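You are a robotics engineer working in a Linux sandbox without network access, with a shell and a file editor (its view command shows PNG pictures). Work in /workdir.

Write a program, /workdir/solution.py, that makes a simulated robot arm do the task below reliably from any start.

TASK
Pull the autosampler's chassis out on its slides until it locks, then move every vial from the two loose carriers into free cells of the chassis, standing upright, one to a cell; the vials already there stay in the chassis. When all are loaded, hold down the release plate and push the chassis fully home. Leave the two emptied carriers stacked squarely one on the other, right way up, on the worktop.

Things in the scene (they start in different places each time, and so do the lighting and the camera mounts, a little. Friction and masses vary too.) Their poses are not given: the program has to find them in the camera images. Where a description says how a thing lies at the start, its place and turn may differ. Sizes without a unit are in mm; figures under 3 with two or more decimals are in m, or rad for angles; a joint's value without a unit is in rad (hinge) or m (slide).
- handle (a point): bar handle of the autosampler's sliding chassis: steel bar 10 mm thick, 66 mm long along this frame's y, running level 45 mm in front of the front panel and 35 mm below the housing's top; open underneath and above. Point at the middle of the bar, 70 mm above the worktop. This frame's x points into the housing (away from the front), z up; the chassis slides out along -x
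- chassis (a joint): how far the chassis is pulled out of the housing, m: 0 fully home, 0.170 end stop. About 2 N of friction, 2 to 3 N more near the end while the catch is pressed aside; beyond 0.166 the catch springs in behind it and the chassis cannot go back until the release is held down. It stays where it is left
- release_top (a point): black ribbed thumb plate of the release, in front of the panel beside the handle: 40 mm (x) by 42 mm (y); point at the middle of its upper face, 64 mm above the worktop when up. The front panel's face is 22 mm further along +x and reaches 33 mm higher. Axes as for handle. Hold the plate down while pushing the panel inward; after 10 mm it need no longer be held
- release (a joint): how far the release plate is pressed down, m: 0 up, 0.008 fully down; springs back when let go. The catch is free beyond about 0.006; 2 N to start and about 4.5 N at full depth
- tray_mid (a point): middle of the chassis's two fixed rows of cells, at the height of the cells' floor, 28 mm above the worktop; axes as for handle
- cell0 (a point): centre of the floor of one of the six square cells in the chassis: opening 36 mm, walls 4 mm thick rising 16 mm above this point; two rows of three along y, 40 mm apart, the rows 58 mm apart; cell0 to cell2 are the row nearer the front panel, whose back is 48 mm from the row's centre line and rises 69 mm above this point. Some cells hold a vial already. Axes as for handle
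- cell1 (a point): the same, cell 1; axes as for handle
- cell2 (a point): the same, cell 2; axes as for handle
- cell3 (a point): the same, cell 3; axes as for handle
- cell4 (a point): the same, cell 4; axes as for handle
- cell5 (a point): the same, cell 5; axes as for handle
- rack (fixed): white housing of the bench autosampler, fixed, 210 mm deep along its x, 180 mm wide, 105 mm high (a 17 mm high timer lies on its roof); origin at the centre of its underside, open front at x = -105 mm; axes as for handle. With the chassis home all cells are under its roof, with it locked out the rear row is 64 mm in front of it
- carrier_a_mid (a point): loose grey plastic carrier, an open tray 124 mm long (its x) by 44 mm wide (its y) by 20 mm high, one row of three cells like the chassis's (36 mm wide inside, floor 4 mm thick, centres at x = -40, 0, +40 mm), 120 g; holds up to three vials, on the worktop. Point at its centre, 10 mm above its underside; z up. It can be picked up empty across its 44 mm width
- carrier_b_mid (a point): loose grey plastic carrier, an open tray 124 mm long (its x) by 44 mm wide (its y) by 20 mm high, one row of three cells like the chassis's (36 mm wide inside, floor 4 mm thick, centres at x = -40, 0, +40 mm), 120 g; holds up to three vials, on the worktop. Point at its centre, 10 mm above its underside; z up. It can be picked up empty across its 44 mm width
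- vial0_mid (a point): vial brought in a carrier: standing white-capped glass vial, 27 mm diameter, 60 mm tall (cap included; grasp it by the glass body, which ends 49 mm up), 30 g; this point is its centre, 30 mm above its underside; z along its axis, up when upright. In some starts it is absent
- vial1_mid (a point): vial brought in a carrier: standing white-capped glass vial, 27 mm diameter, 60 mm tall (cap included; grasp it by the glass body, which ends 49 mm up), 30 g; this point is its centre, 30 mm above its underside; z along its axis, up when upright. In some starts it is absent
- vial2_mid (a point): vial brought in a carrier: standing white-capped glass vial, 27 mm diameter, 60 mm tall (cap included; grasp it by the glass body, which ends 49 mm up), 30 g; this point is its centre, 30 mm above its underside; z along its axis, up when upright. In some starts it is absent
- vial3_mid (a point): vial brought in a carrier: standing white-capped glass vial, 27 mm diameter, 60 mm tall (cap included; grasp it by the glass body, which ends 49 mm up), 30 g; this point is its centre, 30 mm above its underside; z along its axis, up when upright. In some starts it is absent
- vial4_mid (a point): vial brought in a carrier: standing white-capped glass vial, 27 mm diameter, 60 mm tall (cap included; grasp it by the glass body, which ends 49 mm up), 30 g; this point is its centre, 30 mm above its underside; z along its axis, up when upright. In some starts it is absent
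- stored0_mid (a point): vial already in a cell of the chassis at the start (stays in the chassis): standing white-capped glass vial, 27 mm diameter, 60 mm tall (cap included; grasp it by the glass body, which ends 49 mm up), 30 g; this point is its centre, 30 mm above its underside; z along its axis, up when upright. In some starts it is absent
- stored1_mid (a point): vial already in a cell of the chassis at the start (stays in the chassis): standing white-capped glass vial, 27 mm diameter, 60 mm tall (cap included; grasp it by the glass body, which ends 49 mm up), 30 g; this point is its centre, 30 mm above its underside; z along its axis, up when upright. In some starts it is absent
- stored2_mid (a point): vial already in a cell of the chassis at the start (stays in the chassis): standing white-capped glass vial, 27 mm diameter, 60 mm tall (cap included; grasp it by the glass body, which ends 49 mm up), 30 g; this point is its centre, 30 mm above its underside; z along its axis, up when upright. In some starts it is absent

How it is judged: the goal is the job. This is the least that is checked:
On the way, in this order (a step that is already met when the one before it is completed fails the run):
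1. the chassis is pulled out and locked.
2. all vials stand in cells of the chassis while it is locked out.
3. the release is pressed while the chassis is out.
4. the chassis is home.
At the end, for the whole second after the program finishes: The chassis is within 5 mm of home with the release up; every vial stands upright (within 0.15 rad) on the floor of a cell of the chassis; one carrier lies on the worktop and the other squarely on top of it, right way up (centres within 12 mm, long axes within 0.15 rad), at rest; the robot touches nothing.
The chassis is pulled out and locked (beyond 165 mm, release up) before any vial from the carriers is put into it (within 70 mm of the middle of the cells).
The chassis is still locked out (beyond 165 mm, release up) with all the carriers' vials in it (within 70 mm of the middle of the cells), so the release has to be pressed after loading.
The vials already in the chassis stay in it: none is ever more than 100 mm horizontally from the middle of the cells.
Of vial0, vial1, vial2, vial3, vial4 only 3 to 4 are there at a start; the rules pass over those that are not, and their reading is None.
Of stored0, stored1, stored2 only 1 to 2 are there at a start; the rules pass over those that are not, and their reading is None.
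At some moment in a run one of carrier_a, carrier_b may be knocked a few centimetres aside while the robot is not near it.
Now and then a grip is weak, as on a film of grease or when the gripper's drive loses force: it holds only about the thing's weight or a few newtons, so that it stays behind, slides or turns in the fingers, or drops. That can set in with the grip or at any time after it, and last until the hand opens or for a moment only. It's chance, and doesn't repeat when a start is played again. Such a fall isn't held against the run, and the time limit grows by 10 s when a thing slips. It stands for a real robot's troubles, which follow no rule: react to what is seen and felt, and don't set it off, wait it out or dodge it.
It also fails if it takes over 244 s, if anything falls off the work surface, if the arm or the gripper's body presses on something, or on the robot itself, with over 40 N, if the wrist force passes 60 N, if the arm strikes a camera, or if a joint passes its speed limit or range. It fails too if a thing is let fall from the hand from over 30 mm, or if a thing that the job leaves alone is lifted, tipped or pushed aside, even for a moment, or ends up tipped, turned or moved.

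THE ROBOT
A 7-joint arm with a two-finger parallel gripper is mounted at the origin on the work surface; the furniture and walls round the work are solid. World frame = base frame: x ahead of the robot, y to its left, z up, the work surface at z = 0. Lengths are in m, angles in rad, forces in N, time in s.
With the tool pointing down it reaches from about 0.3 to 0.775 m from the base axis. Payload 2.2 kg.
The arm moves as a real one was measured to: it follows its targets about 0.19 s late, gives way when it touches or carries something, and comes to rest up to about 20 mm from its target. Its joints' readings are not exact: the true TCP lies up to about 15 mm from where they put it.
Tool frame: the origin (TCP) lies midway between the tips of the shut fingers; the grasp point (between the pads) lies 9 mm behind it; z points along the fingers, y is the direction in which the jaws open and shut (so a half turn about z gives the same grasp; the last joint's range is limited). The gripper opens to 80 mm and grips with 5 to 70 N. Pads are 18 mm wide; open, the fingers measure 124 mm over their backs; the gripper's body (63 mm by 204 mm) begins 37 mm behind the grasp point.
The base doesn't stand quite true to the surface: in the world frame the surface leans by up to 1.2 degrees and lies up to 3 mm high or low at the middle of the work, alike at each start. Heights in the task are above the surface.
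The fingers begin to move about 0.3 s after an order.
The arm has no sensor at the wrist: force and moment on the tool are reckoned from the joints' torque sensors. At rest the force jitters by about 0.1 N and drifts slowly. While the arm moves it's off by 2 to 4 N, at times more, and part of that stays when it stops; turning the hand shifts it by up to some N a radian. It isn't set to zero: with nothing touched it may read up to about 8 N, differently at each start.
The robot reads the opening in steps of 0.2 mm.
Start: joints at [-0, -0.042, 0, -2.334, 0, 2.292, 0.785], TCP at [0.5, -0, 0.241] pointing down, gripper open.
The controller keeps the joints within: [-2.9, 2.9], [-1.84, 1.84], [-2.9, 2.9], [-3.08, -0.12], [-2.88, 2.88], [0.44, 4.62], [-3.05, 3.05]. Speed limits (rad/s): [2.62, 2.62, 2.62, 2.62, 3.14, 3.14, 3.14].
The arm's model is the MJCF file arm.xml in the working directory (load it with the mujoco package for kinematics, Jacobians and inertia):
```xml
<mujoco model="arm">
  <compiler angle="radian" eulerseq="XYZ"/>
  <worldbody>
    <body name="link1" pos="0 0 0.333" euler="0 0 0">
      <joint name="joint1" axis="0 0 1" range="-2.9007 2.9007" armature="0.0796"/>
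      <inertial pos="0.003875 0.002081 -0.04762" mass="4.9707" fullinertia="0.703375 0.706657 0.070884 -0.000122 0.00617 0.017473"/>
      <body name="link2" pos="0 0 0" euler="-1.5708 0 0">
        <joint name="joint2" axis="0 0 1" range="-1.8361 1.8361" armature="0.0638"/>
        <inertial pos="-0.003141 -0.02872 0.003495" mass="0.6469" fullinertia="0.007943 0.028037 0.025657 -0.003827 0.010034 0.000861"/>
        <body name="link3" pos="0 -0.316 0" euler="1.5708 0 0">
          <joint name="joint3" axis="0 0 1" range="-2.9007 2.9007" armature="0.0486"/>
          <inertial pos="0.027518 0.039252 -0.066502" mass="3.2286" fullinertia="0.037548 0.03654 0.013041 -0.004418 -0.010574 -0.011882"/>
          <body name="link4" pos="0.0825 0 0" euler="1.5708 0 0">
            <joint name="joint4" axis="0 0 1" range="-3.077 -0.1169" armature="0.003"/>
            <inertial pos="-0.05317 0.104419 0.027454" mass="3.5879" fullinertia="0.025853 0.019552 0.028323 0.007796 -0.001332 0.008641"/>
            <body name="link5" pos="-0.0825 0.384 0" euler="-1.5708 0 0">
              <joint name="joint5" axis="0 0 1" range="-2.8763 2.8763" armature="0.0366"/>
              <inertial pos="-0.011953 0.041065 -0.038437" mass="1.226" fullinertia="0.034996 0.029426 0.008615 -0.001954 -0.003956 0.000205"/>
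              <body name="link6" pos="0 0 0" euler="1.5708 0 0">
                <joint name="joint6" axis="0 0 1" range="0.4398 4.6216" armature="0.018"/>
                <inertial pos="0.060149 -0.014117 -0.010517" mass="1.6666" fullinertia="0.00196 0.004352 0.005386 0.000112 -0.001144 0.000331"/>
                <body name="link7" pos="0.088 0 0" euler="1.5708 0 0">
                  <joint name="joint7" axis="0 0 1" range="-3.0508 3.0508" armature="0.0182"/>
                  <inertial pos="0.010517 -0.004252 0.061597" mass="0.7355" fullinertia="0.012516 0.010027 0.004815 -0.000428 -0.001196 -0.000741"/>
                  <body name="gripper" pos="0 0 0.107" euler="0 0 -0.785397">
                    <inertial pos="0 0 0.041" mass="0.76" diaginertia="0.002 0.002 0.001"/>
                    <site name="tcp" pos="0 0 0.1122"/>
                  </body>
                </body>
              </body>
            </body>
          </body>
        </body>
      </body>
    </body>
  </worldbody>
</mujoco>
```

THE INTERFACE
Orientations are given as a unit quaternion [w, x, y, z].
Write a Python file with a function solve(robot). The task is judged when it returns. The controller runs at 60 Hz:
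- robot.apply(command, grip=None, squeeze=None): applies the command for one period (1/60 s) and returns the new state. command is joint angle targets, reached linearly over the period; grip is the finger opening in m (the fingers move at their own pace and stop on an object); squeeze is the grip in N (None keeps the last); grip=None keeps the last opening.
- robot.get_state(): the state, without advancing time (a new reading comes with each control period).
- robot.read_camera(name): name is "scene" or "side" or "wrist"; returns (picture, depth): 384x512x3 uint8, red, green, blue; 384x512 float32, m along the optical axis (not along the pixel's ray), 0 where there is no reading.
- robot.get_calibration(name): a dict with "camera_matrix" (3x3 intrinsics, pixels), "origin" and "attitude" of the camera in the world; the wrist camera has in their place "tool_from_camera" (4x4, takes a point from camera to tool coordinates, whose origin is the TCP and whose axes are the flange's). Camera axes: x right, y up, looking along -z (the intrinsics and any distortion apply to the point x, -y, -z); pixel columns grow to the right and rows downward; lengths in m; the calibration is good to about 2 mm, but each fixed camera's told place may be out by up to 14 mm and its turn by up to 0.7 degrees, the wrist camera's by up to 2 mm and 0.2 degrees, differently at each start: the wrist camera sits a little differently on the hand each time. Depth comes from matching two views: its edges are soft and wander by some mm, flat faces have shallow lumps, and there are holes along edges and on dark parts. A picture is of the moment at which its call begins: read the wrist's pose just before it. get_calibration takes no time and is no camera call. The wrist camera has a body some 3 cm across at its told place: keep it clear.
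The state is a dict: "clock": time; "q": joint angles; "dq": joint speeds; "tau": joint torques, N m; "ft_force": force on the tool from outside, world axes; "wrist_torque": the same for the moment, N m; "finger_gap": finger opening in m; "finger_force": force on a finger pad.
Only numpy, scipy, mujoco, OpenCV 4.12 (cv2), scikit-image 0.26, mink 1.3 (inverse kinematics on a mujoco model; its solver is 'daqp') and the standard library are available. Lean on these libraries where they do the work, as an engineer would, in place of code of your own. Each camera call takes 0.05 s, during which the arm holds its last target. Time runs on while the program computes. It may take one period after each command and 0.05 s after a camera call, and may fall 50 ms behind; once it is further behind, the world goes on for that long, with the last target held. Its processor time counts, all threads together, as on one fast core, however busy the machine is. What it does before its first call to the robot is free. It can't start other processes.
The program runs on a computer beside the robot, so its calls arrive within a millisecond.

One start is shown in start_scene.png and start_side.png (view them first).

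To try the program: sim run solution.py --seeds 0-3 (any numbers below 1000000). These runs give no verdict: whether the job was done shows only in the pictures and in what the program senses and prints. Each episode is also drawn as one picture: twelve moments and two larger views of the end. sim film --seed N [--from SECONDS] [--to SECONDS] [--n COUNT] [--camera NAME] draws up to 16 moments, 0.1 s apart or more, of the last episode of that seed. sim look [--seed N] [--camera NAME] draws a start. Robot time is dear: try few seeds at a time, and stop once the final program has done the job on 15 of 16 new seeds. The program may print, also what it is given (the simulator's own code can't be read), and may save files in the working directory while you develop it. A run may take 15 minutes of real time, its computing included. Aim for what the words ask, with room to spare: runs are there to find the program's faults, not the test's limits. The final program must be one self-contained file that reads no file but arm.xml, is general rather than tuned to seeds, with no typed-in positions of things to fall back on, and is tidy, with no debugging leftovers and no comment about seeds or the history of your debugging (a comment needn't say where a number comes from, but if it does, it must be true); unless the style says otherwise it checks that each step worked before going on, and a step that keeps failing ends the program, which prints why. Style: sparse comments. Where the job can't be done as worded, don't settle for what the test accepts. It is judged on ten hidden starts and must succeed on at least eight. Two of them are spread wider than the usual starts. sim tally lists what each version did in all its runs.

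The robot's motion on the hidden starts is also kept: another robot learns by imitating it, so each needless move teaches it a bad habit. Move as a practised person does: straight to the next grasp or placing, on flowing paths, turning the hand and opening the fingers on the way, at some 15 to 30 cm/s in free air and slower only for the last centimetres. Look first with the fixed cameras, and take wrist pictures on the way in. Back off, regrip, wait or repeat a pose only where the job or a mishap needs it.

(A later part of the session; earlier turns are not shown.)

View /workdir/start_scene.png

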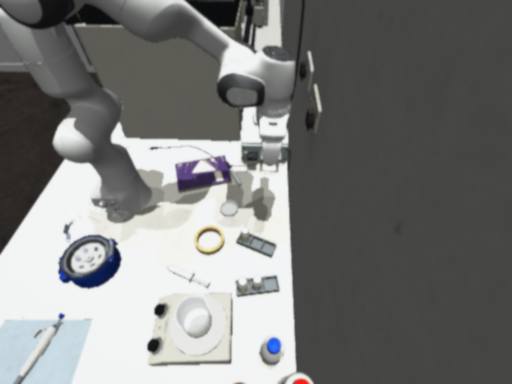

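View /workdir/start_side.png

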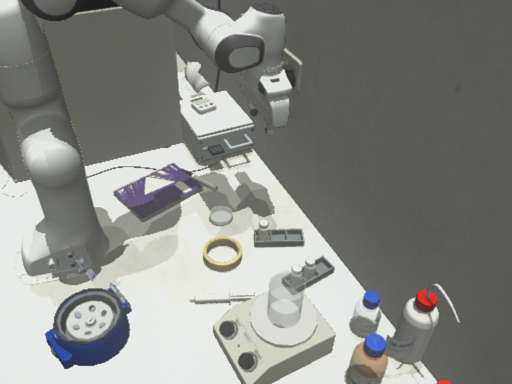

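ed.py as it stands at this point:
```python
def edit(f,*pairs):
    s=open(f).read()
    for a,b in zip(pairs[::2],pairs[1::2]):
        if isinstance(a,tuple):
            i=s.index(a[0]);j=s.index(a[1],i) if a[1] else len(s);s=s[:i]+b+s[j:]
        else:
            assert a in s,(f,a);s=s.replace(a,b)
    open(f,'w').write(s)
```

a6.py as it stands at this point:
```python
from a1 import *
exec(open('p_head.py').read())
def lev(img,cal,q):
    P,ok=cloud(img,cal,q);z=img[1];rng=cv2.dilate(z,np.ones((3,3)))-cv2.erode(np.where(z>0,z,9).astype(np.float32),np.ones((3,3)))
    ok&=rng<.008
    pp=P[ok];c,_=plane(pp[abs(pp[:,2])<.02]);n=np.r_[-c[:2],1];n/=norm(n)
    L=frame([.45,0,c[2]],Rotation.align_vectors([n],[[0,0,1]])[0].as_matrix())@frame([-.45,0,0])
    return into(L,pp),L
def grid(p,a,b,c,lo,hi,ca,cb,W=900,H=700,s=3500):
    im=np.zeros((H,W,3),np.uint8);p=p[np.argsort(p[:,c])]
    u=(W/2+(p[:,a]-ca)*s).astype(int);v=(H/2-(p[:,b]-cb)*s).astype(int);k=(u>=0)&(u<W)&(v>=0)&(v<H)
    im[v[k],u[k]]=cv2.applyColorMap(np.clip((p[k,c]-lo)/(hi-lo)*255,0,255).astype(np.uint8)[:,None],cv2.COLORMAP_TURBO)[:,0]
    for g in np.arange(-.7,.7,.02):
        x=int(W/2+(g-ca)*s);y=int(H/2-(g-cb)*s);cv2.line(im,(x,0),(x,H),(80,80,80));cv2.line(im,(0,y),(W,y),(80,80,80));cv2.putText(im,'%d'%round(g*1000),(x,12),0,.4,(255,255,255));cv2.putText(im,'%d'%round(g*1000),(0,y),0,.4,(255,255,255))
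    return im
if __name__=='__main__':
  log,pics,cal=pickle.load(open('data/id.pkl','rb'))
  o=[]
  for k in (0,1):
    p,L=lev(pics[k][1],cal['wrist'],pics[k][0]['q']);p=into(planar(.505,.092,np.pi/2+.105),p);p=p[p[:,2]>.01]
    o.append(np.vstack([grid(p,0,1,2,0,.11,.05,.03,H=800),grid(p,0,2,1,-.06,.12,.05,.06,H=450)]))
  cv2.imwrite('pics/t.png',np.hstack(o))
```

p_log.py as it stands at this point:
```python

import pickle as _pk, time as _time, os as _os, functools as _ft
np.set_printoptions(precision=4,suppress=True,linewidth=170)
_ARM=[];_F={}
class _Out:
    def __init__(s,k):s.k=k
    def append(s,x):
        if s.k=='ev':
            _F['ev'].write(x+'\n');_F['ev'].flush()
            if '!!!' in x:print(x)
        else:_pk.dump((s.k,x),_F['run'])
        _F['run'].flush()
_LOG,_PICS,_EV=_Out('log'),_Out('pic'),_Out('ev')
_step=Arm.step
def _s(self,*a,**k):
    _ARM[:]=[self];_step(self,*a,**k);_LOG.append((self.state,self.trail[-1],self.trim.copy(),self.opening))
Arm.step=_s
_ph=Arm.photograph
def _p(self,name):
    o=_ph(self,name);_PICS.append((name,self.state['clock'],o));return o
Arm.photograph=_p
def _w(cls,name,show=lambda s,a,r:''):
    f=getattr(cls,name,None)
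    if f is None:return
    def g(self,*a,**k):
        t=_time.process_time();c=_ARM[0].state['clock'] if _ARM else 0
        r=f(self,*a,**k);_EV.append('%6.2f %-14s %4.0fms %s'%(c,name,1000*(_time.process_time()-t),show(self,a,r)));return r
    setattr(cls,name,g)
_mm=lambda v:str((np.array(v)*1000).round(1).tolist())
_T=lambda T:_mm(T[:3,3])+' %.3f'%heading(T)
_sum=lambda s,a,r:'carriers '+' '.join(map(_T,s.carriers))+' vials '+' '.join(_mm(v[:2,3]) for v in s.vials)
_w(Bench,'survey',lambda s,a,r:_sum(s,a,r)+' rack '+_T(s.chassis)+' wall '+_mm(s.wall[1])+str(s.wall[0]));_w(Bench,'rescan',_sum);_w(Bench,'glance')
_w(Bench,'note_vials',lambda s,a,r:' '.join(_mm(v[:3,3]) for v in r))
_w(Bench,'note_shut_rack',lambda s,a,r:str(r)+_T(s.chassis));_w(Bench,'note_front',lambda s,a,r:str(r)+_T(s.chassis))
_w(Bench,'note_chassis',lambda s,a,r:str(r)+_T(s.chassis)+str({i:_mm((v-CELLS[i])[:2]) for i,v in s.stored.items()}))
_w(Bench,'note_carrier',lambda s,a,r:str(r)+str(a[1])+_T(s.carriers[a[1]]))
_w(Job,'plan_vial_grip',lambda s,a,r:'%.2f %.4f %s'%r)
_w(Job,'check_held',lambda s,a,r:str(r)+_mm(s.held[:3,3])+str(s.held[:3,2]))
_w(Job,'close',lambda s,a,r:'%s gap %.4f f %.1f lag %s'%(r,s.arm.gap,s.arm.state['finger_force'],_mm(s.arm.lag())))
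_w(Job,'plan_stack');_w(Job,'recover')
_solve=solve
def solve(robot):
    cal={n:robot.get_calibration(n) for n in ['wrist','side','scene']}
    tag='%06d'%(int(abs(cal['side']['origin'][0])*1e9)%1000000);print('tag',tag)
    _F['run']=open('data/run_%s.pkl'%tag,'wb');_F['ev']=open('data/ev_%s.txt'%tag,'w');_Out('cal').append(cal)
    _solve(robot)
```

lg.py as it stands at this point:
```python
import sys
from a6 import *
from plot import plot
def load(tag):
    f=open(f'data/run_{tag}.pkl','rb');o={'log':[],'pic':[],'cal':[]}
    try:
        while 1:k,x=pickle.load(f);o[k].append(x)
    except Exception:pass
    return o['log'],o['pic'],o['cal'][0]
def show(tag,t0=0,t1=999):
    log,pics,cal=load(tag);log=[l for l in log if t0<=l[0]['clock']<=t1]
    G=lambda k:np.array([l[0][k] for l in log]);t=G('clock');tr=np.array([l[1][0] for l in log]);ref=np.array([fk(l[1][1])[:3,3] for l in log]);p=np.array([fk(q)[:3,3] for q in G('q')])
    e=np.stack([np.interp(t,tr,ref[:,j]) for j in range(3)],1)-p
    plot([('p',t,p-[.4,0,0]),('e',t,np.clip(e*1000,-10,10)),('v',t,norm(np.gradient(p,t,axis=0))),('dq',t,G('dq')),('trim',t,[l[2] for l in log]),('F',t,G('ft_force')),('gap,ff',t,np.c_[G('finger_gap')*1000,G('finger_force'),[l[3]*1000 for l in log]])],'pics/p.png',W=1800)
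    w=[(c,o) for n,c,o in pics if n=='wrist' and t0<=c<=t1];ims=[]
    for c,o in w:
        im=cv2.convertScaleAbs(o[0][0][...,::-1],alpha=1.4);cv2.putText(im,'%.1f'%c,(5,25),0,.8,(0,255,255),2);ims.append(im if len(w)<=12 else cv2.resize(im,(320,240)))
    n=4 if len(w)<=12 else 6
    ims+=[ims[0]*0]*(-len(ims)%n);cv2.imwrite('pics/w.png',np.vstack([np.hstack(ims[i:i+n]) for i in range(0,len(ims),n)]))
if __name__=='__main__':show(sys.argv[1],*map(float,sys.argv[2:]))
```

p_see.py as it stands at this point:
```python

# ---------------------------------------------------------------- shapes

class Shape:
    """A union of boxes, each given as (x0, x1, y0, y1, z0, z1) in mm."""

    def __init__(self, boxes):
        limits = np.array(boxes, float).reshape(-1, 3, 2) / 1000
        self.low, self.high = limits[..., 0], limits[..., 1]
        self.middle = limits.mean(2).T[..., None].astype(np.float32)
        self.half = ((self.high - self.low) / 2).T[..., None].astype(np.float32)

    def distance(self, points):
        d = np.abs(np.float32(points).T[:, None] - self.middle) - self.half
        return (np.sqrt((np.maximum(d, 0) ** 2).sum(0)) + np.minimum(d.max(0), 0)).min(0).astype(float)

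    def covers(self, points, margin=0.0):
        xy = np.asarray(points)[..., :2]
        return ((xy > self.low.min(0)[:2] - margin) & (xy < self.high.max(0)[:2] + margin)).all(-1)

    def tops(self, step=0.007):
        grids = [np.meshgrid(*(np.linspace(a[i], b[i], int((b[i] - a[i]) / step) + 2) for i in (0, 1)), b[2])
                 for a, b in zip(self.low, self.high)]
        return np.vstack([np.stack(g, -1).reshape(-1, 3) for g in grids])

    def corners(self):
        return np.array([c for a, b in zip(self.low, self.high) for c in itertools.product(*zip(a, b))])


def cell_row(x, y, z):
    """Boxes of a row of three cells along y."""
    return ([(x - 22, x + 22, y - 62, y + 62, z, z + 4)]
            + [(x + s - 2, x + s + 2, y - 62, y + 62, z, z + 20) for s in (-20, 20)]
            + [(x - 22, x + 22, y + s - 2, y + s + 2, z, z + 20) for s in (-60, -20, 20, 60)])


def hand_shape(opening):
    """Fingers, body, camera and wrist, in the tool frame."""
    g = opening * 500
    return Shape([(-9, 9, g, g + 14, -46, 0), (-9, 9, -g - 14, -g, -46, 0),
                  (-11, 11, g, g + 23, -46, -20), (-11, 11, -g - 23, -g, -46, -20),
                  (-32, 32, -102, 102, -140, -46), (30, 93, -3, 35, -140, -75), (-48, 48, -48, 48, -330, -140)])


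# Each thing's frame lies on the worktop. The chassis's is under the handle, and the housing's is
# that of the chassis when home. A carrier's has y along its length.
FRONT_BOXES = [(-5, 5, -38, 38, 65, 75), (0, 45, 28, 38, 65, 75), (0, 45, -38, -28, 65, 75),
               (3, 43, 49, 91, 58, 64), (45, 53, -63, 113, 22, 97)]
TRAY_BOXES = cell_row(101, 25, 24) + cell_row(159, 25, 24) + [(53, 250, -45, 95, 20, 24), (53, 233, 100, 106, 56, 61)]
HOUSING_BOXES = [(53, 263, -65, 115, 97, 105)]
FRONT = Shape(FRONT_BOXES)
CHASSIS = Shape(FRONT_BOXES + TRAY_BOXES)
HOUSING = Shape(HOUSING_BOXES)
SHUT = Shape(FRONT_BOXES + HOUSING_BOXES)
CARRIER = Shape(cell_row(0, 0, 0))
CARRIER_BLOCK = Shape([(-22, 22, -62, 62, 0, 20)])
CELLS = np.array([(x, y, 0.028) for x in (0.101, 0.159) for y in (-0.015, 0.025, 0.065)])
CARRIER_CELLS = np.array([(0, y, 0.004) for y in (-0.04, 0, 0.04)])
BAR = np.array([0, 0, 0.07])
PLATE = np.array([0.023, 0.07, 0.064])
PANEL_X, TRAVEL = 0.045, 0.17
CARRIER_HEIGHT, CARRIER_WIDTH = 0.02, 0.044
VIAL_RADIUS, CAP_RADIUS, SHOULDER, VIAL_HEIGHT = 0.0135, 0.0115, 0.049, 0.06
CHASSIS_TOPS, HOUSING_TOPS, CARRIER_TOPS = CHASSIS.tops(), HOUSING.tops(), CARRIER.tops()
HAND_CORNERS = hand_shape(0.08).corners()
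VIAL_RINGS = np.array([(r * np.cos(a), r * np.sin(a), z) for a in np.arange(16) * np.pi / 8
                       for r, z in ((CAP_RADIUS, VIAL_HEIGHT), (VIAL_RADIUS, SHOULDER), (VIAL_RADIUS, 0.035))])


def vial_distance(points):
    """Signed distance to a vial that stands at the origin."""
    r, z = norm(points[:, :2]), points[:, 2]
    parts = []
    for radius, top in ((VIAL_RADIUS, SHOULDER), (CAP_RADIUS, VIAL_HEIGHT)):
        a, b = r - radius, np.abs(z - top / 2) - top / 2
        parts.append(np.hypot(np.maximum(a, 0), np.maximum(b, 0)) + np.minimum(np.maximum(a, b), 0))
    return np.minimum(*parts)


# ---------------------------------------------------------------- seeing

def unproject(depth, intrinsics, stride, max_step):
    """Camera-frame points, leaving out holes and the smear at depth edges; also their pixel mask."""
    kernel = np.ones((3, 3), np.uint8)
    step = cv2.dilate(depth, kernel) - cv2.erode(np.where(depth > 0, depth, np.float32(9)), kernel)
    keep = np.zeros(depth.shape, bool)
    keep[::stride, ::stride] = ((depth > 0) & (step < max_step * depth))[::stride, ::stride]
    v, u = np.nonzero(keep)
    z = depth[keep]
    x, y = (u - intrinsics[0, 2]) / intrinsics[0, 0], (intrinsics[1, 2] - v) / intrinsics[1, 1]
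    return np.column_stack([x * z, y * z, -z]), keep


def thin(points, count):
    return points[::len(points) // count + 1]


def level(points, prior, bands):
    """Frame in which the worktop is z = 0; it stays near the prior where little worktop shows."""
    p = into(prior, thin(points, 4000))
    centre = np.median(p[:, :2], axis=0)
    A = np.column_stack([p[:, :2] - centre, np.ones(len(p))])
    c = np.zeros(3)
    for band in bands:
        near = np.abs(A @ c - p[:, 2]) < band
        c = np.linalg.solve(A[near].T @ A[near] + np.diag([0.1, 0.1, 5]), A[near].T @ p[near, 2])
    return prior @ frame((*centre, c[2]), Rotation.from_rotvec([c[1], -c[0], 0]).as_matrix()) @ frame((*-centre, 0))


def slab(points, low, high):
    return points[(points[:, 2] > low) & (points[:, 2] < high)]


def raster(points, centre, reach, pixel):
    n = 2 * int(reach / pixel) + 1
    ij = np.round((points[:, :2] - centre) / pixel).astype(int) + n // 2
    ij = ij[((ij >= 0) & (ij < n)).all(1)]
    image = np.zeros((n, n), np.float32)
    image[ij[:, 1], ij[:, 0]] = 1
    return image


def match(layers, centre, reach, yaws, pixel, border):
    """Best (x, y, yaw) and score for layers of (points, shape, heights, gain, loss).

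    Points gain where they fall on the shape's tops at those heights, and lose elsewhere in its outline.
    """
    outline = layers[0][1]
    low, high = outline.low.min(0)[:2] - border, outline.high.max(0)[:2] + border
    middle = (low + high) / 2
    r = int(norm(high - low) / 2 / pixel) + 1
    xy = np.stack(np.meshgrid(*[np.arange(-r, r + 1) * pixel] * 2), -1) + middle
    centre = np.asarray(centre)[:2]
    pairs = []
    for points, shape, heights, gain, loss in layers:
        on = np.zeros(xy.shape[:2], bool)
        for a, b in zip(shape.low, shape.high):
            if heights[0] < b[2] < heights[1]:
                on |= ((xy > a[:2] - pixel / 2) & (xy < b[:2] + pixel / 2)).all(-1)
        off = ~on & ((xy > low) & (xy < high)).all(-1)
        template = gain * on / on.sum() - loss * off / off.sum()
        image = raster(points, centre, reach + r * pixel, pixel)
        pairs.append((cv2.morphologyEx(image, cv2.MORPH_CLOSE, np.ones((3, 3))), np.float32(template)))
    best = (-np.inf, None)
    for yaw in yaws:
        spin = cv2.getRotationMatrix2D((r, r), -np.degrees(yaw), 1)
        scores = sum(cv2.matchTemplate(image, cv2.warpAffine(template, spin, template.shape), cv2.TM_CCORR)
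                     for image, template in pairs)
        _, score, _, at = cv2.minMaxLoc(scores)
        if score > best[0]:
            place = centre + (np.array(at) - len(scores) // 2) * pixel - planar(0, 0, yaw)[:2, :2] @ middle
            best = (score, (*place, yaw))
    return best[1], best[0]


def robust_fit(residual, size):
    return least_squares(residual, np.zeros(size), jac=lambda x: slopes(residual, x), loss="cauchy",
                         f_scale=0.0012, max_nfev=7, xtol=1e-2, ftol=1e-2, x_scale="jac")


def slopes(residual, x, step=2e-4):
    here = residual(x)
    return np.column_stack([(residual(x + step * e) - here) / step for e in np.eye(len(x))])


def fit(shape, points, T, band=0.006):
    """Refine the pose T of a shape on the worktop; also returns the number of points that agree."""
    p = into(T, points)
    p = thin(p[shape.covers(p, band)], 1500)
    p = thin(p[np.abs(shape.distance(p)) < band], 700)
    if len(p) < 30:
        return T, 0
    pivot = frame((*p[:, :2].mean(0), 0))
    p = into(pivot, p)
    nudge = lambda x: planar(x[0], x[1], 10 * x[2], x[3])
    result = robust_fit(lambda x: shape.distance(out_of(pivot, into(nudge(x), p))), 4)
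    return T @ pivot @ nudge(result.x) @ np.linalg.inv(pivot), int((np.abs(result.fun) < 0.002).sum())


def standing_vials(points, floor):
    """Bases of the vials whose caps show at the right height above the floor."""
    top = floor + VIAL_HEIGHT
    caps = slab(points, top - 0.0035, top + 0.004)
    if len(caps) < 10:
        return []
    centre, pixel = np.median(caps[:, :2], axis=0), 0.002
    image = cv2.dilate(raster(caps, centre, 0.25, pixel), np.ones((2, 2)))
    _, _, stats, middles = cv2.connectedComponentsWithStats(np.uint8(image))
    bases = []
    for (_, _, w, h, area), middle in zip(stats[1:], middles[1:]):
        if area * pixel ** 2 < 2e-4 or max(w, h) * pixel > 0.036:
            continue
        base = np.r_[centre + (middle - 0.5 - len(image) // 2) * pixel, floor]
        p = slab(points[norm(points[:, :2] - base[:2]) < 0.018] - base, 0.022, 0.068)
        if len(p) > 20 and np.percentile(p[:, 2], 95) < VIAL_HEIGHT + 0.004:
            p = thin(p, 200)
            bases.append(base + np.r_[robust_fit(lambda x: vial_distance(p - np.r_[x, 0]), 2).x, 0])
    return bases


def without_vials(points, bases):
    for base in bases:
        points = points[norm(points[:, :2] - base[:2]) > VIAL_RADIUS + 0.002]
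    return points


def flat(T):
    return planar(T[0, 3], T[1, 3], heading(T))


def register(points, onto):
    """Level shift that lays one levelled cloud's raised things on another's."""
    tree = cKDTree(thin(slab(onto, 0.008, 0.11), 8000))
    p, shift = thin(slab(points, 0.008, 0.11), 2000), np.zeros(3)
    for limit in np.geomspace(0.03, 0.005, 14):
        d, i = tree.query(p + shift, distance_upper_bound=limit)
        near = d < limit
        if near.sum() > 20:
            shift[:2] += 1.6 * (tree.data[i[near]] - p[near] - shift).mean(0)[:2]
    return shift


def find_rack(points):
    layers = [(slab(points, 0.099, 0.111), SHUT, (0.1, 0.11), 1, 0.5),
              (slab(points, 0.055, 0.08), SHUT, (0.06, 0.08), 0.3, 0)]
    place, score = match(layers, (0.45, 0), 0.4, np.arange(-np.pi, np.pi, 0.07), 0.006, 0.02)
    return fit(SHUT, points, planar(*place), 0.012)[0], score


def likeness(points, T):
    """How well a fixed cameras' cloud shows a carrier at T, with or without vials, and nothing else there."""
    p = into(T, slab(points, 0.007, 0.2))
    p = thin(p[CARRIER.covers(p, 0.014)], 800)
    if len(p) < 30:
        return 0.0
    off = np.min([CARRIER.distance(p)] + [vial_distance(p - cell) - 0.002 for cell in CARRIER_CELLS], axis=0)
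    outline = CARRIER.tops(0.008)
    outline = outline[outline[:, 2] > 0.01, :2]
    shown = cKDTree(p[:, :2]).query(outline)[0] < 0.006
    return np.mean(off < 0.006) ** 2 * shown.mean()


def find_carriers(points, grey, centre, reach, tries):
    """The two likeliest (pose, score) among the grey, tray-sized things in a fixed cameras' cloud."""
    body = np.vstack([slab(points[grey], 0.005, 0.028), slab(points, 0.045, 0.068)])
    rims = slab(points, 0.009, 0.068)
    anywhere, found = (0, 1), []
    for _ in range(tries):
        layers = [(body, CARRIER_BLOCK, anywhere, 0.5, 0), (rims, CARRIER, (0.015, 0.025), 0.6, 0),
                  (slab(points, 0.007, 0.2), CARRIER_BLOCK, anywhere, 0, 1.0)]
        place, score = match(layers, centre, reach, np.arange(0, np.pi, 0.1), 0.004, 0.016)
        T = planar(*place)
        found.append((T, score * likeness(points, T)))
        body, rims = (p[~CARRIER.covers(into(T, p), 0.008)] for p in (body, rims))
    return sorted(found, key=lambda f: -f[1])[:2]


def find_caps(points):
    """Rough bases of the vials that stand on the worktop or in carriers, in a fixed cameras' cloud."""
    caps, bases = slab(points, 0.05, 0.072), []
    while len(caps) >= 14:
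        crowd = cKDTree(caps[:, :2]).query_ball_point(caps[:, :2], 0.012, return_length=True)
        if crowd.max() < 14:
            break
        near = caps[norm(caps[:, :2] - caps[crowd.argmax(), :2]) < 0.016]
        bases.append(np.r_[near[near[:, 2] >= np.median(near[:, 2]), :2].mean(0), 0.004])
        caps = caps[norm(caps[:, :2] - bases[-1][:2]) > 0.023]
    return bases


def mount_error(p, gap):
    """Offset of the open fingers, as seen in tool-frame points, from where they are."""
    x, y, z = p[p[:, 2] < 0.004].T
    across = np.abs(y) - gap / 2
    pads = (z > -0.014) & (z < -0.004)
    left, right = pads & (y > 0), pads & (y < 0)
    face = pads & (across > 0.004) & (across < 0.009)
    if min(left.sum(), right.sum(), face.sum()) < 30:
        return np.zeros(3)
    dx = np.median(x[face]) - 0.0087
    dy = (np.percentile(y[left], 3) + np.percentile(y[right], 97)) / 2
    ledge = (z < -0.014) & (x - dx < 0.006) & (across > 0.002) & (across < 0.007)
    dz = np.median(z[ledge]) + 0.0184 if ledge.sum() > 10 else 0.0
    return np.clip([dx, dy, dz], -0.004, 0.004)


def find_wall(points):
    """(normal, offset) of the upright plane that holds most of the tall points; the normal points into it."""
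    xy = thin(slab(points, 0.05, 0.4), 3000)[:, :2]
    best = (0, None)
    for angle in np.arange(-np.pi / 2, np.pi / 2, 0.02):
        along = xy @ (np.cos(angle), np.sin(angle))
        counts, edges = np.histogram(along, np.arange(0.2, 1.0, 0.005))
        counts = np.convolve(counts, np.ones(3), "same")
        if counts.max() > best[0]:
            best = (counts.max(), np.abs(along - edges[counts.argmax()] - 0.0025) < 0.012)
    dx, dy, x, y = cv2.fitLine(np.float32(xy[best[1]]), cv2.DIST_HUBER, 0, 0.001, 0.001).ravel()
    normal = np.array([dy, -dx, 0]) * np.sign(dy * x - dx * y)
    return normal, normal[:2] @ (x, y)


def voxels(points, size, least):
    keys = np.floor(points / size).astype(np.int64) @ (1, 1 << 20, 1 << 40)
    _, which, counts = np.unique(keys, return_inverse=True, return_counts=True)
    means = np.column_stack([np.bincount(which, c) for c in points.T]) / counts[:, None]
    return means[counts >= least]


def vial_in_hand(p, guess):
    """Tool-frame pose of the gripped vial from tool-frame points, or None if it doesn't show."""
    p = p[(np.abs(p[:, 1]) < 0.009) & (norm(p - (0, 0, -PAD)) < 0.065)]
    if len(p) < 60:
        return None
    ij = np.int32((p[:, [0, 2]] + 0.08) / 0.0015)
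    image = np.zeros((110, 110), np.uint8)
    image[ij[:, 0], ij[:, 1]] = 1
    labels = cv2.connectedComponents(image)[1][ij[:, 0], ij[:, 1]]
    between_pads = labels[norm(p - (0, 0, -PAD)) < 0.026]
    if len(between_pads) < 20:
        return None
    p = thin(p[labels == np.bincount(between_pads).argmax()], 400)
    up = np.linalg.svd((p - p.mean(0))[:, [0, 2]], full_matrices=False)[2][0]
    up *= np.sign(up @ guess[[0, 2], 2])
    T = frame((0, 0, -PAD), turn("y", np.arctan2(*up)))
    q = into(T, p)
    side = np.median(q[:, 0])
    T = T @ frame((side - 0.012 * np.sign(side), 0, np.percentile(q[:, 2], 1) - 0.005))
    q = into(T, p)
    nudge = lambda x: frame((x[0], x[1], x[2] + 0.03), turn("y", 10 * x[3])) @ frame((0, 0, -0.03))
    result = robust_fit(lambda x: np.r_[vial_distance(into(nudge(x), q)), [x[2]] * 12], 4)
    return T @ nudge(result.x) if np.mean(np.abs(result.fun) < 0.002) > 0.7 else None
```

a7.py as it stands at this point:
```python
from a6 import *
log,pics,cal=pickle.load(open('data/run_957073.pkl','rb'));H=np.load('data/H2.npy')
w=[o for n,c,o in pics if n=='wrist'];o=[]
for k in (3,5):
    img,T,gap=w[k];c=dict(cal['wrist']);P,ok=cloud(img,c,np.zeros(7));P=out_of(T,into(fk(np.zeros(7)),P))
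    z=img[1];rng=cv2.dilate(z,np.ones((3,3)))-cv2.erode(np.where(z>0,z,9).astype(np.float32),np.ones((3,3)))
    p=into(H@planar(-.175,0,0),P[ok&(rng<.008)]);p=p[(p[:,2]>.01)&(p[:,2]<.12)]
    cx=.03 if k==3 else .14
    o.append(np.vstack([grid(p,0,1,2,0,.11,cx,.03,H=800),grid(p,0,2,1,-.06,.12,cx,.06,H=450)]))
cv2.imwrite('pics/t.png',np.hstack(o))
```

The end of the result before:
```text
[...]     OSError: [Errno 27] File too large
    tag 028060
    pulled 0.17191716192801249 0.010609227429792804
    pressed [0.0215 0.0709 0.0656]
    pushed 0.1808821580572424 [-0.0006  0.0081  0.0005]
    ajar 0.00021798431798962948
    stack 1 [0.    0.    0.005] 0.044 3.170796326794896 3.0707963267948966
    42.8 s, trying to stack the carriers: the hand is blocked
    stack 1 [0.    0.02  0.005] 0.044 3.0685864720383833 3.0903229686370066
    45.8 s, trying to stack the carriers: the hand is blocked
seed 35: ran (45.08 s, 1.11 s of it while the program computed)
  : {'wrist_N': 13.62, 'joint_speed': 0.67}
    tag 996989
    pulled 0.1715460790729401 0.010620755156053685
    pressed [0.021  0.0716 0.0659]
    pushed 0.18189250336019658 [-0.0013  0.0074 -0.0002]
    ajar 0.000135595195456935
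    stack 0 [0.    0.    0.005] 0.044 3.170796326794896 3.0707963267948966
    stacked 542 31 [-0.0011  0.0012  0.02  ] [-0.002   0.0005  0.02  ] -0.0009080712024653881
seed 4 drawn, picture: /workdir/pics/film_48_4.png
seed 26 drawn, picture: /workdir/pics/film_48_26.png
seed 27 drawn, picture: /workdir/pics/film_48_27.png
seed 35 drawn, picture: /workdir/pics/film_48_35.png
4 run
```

```bash
cd /workdir; grep -v glance data/ev_27.txt | cut -c1-230 | sed -n '1,22p;70,200p'; python lg.py 27; ls -la data/run_27.pkl
```

View /workdir/pics/w.png

View /workdir/pics/film_48_26.png

```text
  0.20 note_vials       16ms [453.8, -178.1, 13.2] [469.2, -104.3, 12.2] [546.6, -104.3, 14.8]
  0.00 survey          540ms carriers [489.9, -180.0, 10.5] 1.500 [509.9, -104.0, 9.5] 1.600 vials [453.8, -178.1] [469.2, -104.3] [546.6, -104.3] [529.6, -183.0] rack [512.1, 96.0, 5.2] 1.546 wall [641.5, -4.3, 11.9][ 0.9994 -0.0
  0.20 plan_vial_grip    8ms 0.00 0.0180 [ 0.5451 -0.1034  0.0578 -0.022  -0.0345  3.1162  0.    ]
  3.33 note_vials       20ms [529.7, -181.9, 14.7] [463.7, -106.9, 10.8] [542.9, -105.0, 13.1]
  3.33 plan_vial_grip    4ms 0.00 0.0163 [ 0.5416 -0.1039  0.0561 -0.0255 -0.0295  3.1162  0.    ]
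  3.83 note_vials       16ms [529.3, -181.6, 14.6] [469.2, -106.5, 11.0] [542.5, -105.2, 12.9]
  3.83 close           117ms None gap 0.0258 f 25.0 lag [0.1, -0.2, 0.7]
  5.62 rescan          120ms carriers [489.9, -180.0, 10.5] 1.500 [509.9, -104.0, 9.5] 1.600 vials [453.8, -178.1] [469.2, -106.5] [529.3, -181.6] [537.1, -147.7]
  5.86 plan_vial_grip    3ms 0.00 0.0166 [ 0.4681 -0.1053  0.054  -0.0264 -0.0262  3.1162  0.    ]
  6.58 note_vials       20ms [524.7, -191.2, 14.2] [446.3, -178.0, 11.6] [543.8, -146.5, 13.7] [468.4, -112.3, 10.7]
  6.58 plan_vial_grip    4ms 0.00 0.0126 [ 0.4671 -0.1113  0.0537 -0.023  -0.0292  3.1162  0.    ]
  7.08 note_vials       16ms [446.8, -176.0, 11.8] [467.9, -109.1, 11.0]
  7.08 close           111ms None gap 0.0258 f 25.0 lag [0.6, 0.8, 0.3]
  8.81 rescan          117ms carriers [489.9, -180.0, 10.5] 1.500 [509.9, -104.0, 9.5] 1.600 vials [524.7, -191.2] [543.8, -146.5] [446.8, -176.0]
 10.44 note_front       16ms True[511.8, 98.0, 5.1] 1.546
 10.44 close           185ms None gap 0.0094 f 30.1 lag [0.0, -0.4, 0.4]
 13.72 rescan          116ms carriers [489.9, -180.0, 10.5] 1.500 [509.9, -104.0, 9.5] 1.600 vials [524.7, -191.2] [451.4, -186.1] [467.1, -144.8] [553.0, -152.7]
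 14.13 plan_vial_grip   14ms 1.12 0.0079 [ 0.4658 -0.1439  0.0548 -0.0212 -0.0296  3.5662  0.4425]
 14.95 note_vials       28ms [526.1, -191.9, 14.3] [447.1, -183.8, 11.8] [468.4, -145.1, 11.5]
 14.95 plan_vial_grip    8ms 0.44 0.0079 [ 0.4672 -0.1441  0.0545 -0.0237 -0.029   3.4161  0.1446]
 15.63 note_vials       20ms [445.8, -182.8, 11.5] [467.3, -144.0, 11.2]
 15.63 close           116ms None gap 0.0261 f 21.0 lag [0.2, -0.0, 0.5]
 45.40 note_carrier     20ms True1[504.1, -144.4, 8.5] 1.493
-rw-r--r-- 1 agent agent 67108864 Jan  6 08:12 data/run_27.pkl
```

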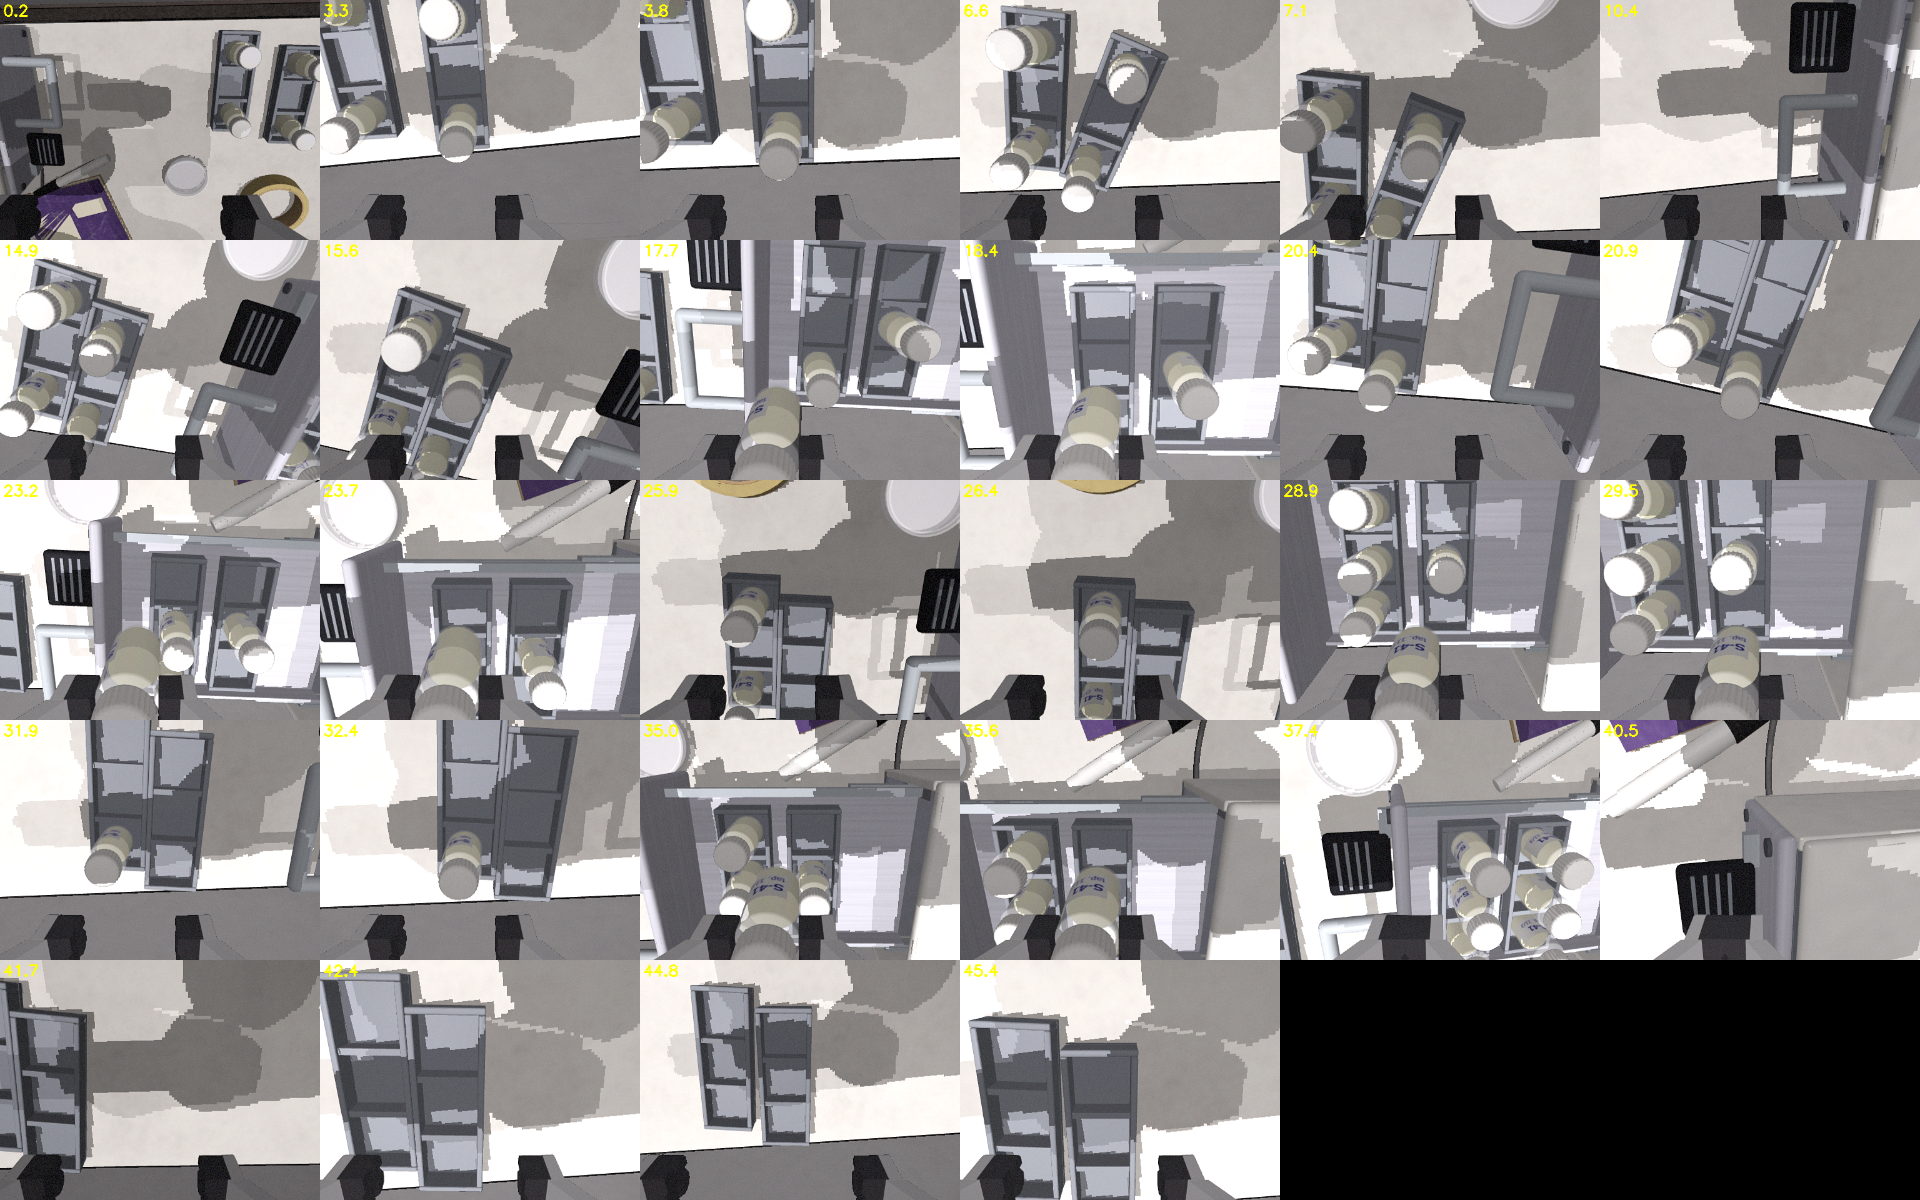

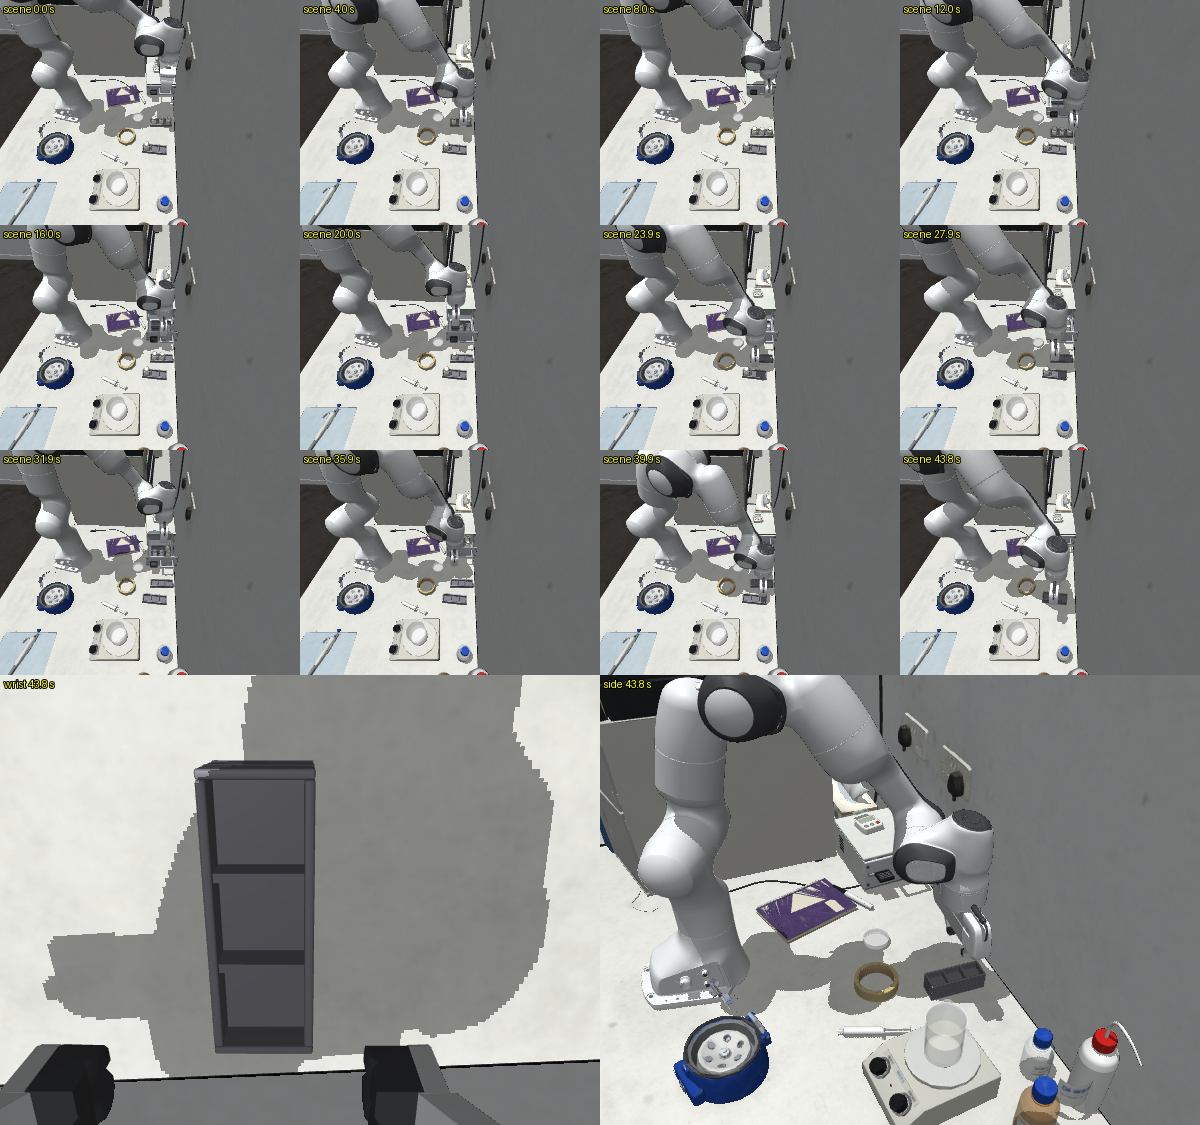

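```bash
cd /workdir; cp data/run_27.pkl data/keep27.pkl; python - <<'E'
from ed import edit
edit('p_log.py',"_PICS.append((name,self.state['clock'],o))","_PICS.append((name,self.state['clock'],((o[0][0][::2,::2].copy(),(o[0][1]*20000).clip(0,65535).astype(np.uint16)),o[1],o[2])) if name=='wrist' or 1 else None)",
"        else:_pk.dump","        elif _F['run'].tell()<62e6:_pk.dump")
edit('lg.py',"    return o['log']","""    up=lambda c,d:(c.repeat(2,0).repeat(2,1),d.astype(np.float32)/20000) if d.dtype==np.uint16 else (c,d)
    o['pic']=[(n,c,(up(*x[0]),x[1],x[2])) for n,c,x in o['pic']]
    return o['log']""")
edit('p_see.py',"def find_caps(",'''def track_carriers(points, bare, known):
    """Poses and scores of the two carriers in a fixed cameras' cloud of only the movable things."""
    points = slab(points, 0.008, 0.068)
    poses, scores = list(known), [0.0, 0.0]
    for i in (0, 1, 0, 1):
        # The first search leaves the other carrier's points in, for that one may have moved.
        own = points if not any(scores) else points[~CARRIER.covers(into(poses[1 - i], points), -0.001)]
        layers = [(own, CARRIER, (0.015, 0.025), 0.7, 0), (own, CARRIER_BLOCK, (0, 1), 0.3, 0.15),
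                  (bare, CARRIER, (0.015, 0.025), -0.5, 0)]
        place, scores[i] = match(layers, known[i][:2, 3], 0.085, heading(known[i]) + np.arange(-11, 12) * 0.09, 0.004, 0.01)
        poses[i] = planar(*place)
    return poses, scores


def find_caps(''')
E
cat > rp.py <<'E'
import sys,time
from lg import load
from a6 import grid
for f in ['head','arm','see','world','job']:exec(open(f'p_{f}.py').read())
np.set_printoptions(precision=3,suppress=True,linewidth=170)
class FA:
    def __init__(s,tag):
        s.log,s.pics,s.cal=load(tag);s.robot=s;s.k=0
    def get_calibration(s,n):return s.cal[n]
    def photograph(s,n):
        while s.pics[s.k][0]!=n:s.k+=1
        o=s.pics[s.k][2];s.t=s.pics[s.k][1];s.k+=1;s.T,s.gap=o[1],o[2];return o
    def seek(s,t):s.k=min(range(len(s.pics)),key=lambda i:abs(s.pics[i][1]-t))
    def tool(s):return s.T
E
cat > t6.py <<'E'
from rp import *
import pickle,os
os.system('cp data/keep27.pkl data/run_k27.pkl');ims=[]
for tag in ['k27','26','4','35']:
  a=FA(tag);b=Bench(a);known=[flat(np.linalg.inv(b.frame)@T) for T in b.carriers]
  for k,(n,c,o) in enumerate(a.pics):
    if n=='scene' and c>1 and k+1<len(a.pics):
        a.k=k
        if c>11 or (c>6 and tag=='35'):b.slide(TRAVEL)
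        b.rescan();a.k=k;P=np.vstack([out_of(b.cameras[n],b.fixed_cloud(n)[0]) for n in b.cameras]);bare=slab(P,-.01,.003)
        t=time.time();known,sc=track_carriers(b.movable,bare,known);print(tag,'%.1f'%c,np.array(sc),[np.r_[T[:2,3],heading(T)] for T in known],'%.3f'%(time.time()-t))
        im=np.uint8(np.dstack([raster(slab(b.movable,*z),(.45,-.17),.2,.0016)*255 for z in ((.006,.012),(.012,.03),(.03,.08))]))
        for T in known:cv2.polylines(im,[np.int32((out_of(T,CARRIER_BLOCK.corners()[[0,2,6,4]])[:,:2]-(.45,-.17))/.0016+125)],True,(255,255,255))
        ims.append(im)
ims+=[ims[0]*0]*(-len(ims)%7);cv2.imwrite('pics/t.png',np.vstack([np.hstack(ims[i:i+7]) for i in range(0,len(ims),7)]))
E
OMP_NUM_THREADS=1 python t6.py
```

View /workdir/pics/t.png

```text
k27 5.7 [0.762 0.64 ] [array([ 0.49 , -0.176,  1.5  ]), array([ 0.51, -0.12,  1.51])] 0.041
k27 8.9 [0.697 0.467] [array([ 0.494, -0.18 ,  1.32 ]), array([ 0.51, -0.14,  1.33])] 0.044
k27 13.8 [0.832 0.761] [array([ 0.49, -0.18,  1.5 ]), array([ 0.506, -0.136,  1.51 ])] 0.042
k27 19.0 [0.85  0.706] [array([ 0.49, -0.18,  1.5 ]), array([ 0.51 , -0.136,  1.51 ])] 0.041
k27 24.3 [0.784 0.763] [array([ 0.49, -0.18,  1.5 ]), array([ 0.51 , -0.136,  1.51 ])] 0.044
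k27 30.1 [0.777 0.706] [array([ 0.49, -0.18,  1.5 ]), array([ 0.51 , -0.136,  1.51 ])] 0.038
k27 36.2 [0.758 0.746] [array([ 0.49, -0.18,  1.5 ]), array([ 0.51 , -0.136,  1.51 ])] 0.037
k27 44.3 [0.768 0.729] [array([ 0.494, -0.18 ,  1.5  ]), array([ 0.51 , -0.136,  1.51 ])] 0.039
26 6.1 [0.555 0.779] [array([ 0.51 , -0.144,  1.6  ]), array([ 0.478, -0.236,  1.51 ])] 0.044
26 11.0 [0.666 0.753] [array([ 0.51 , -0.148,  1.6  ]), array([ 0.478, -0.236,  1.51 ])] 0.040
26 15.8 [0.755 0.743] [array([ 0.51, -0.14,  1.6 ]), array([ 0.478, -0.236,  1.6  ])] 0.046
26 20.9 [0.682 0.811] [array([ 0.51 , -0.144,  1.6  ]), array([ 0.478, -0.236,  1.6  ])] 0.044
26 26.3 [0.751 0.733] [array([ 0.51 , -0.144,  1.69 ]), array([ 0.478, -0.236,  1.6  ])] 0.042
26 32.8 [0.812 0.729] [array([ 0.51 , -0.144,  1.6  ]), array([ 0.478, -0.236,  1.6  ])] 0.041
4 5.8 [0.776 0.622] [array([ 0.458, -0.236,  1.29 ]), array([ 0.498, -0.112,  1.17 ])] 0.041
4 8.9 [0.758 0.608] [array([ 0.458, -0.232,  1.2  ]), array([ 0.494, -0.128,  1.44 ])] 0.045
4 13.8 [0.76 0.72] [array([ 0.458, -0.232,  1.2  ]), array([ 0.494, -0.128,  1.44 ])] 0.043
4 18.7 [0.761 0.743] [array([ 0.458, -0.232,  1.2  ]), array([ 0.494, -0.128,  1.35 ])] 0.046
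4 24.1 [0.77  0.752] [array([ 0.454, -0.232,  1.29 ]), array([ 0.494, -0.128,  1.44 ])] 0.042
4 30.4 [0.79  0.832] [array([ 0.458, -0.236,  1.2  ]), array([ 0.494, -0.128,  1.44 ])] 0.045
35 5.7 [0.606 0.797] [array([ 0.454, -0.132,  1.53 ]), array([ 0.498, -0.248,  1.59 ])] 0.043
35 10.7 [0.615 0.817] [array([ 0.45 , -0.128,  1.62 ]), array([ 0.498, -0.248,  1.59 ])] 0.040
35 15.7 [0.612 0.809] [array([ 0.45 , -0.128,  1.62 ]), array([ 0.498, -0.248,  1.59 ])] 0.040
35 20.9 [0.778 0.787] [array([ 0.454, -0.128,  1.62 ]), array([ 0.502, -0.248,  1.59 ])] 0.041
35 27.3 [0.761 0.863] [array([ 0.45 , -0.128,  1.62 ]), array([ 0.502, -0.244,  1.59 ])] 0.039
35 34.0 [0.667 0.784] [array([ 0.454, -0.128,  1.62 ]), array([ 0.498, -0.248,  1.5  ])] 0.041
```

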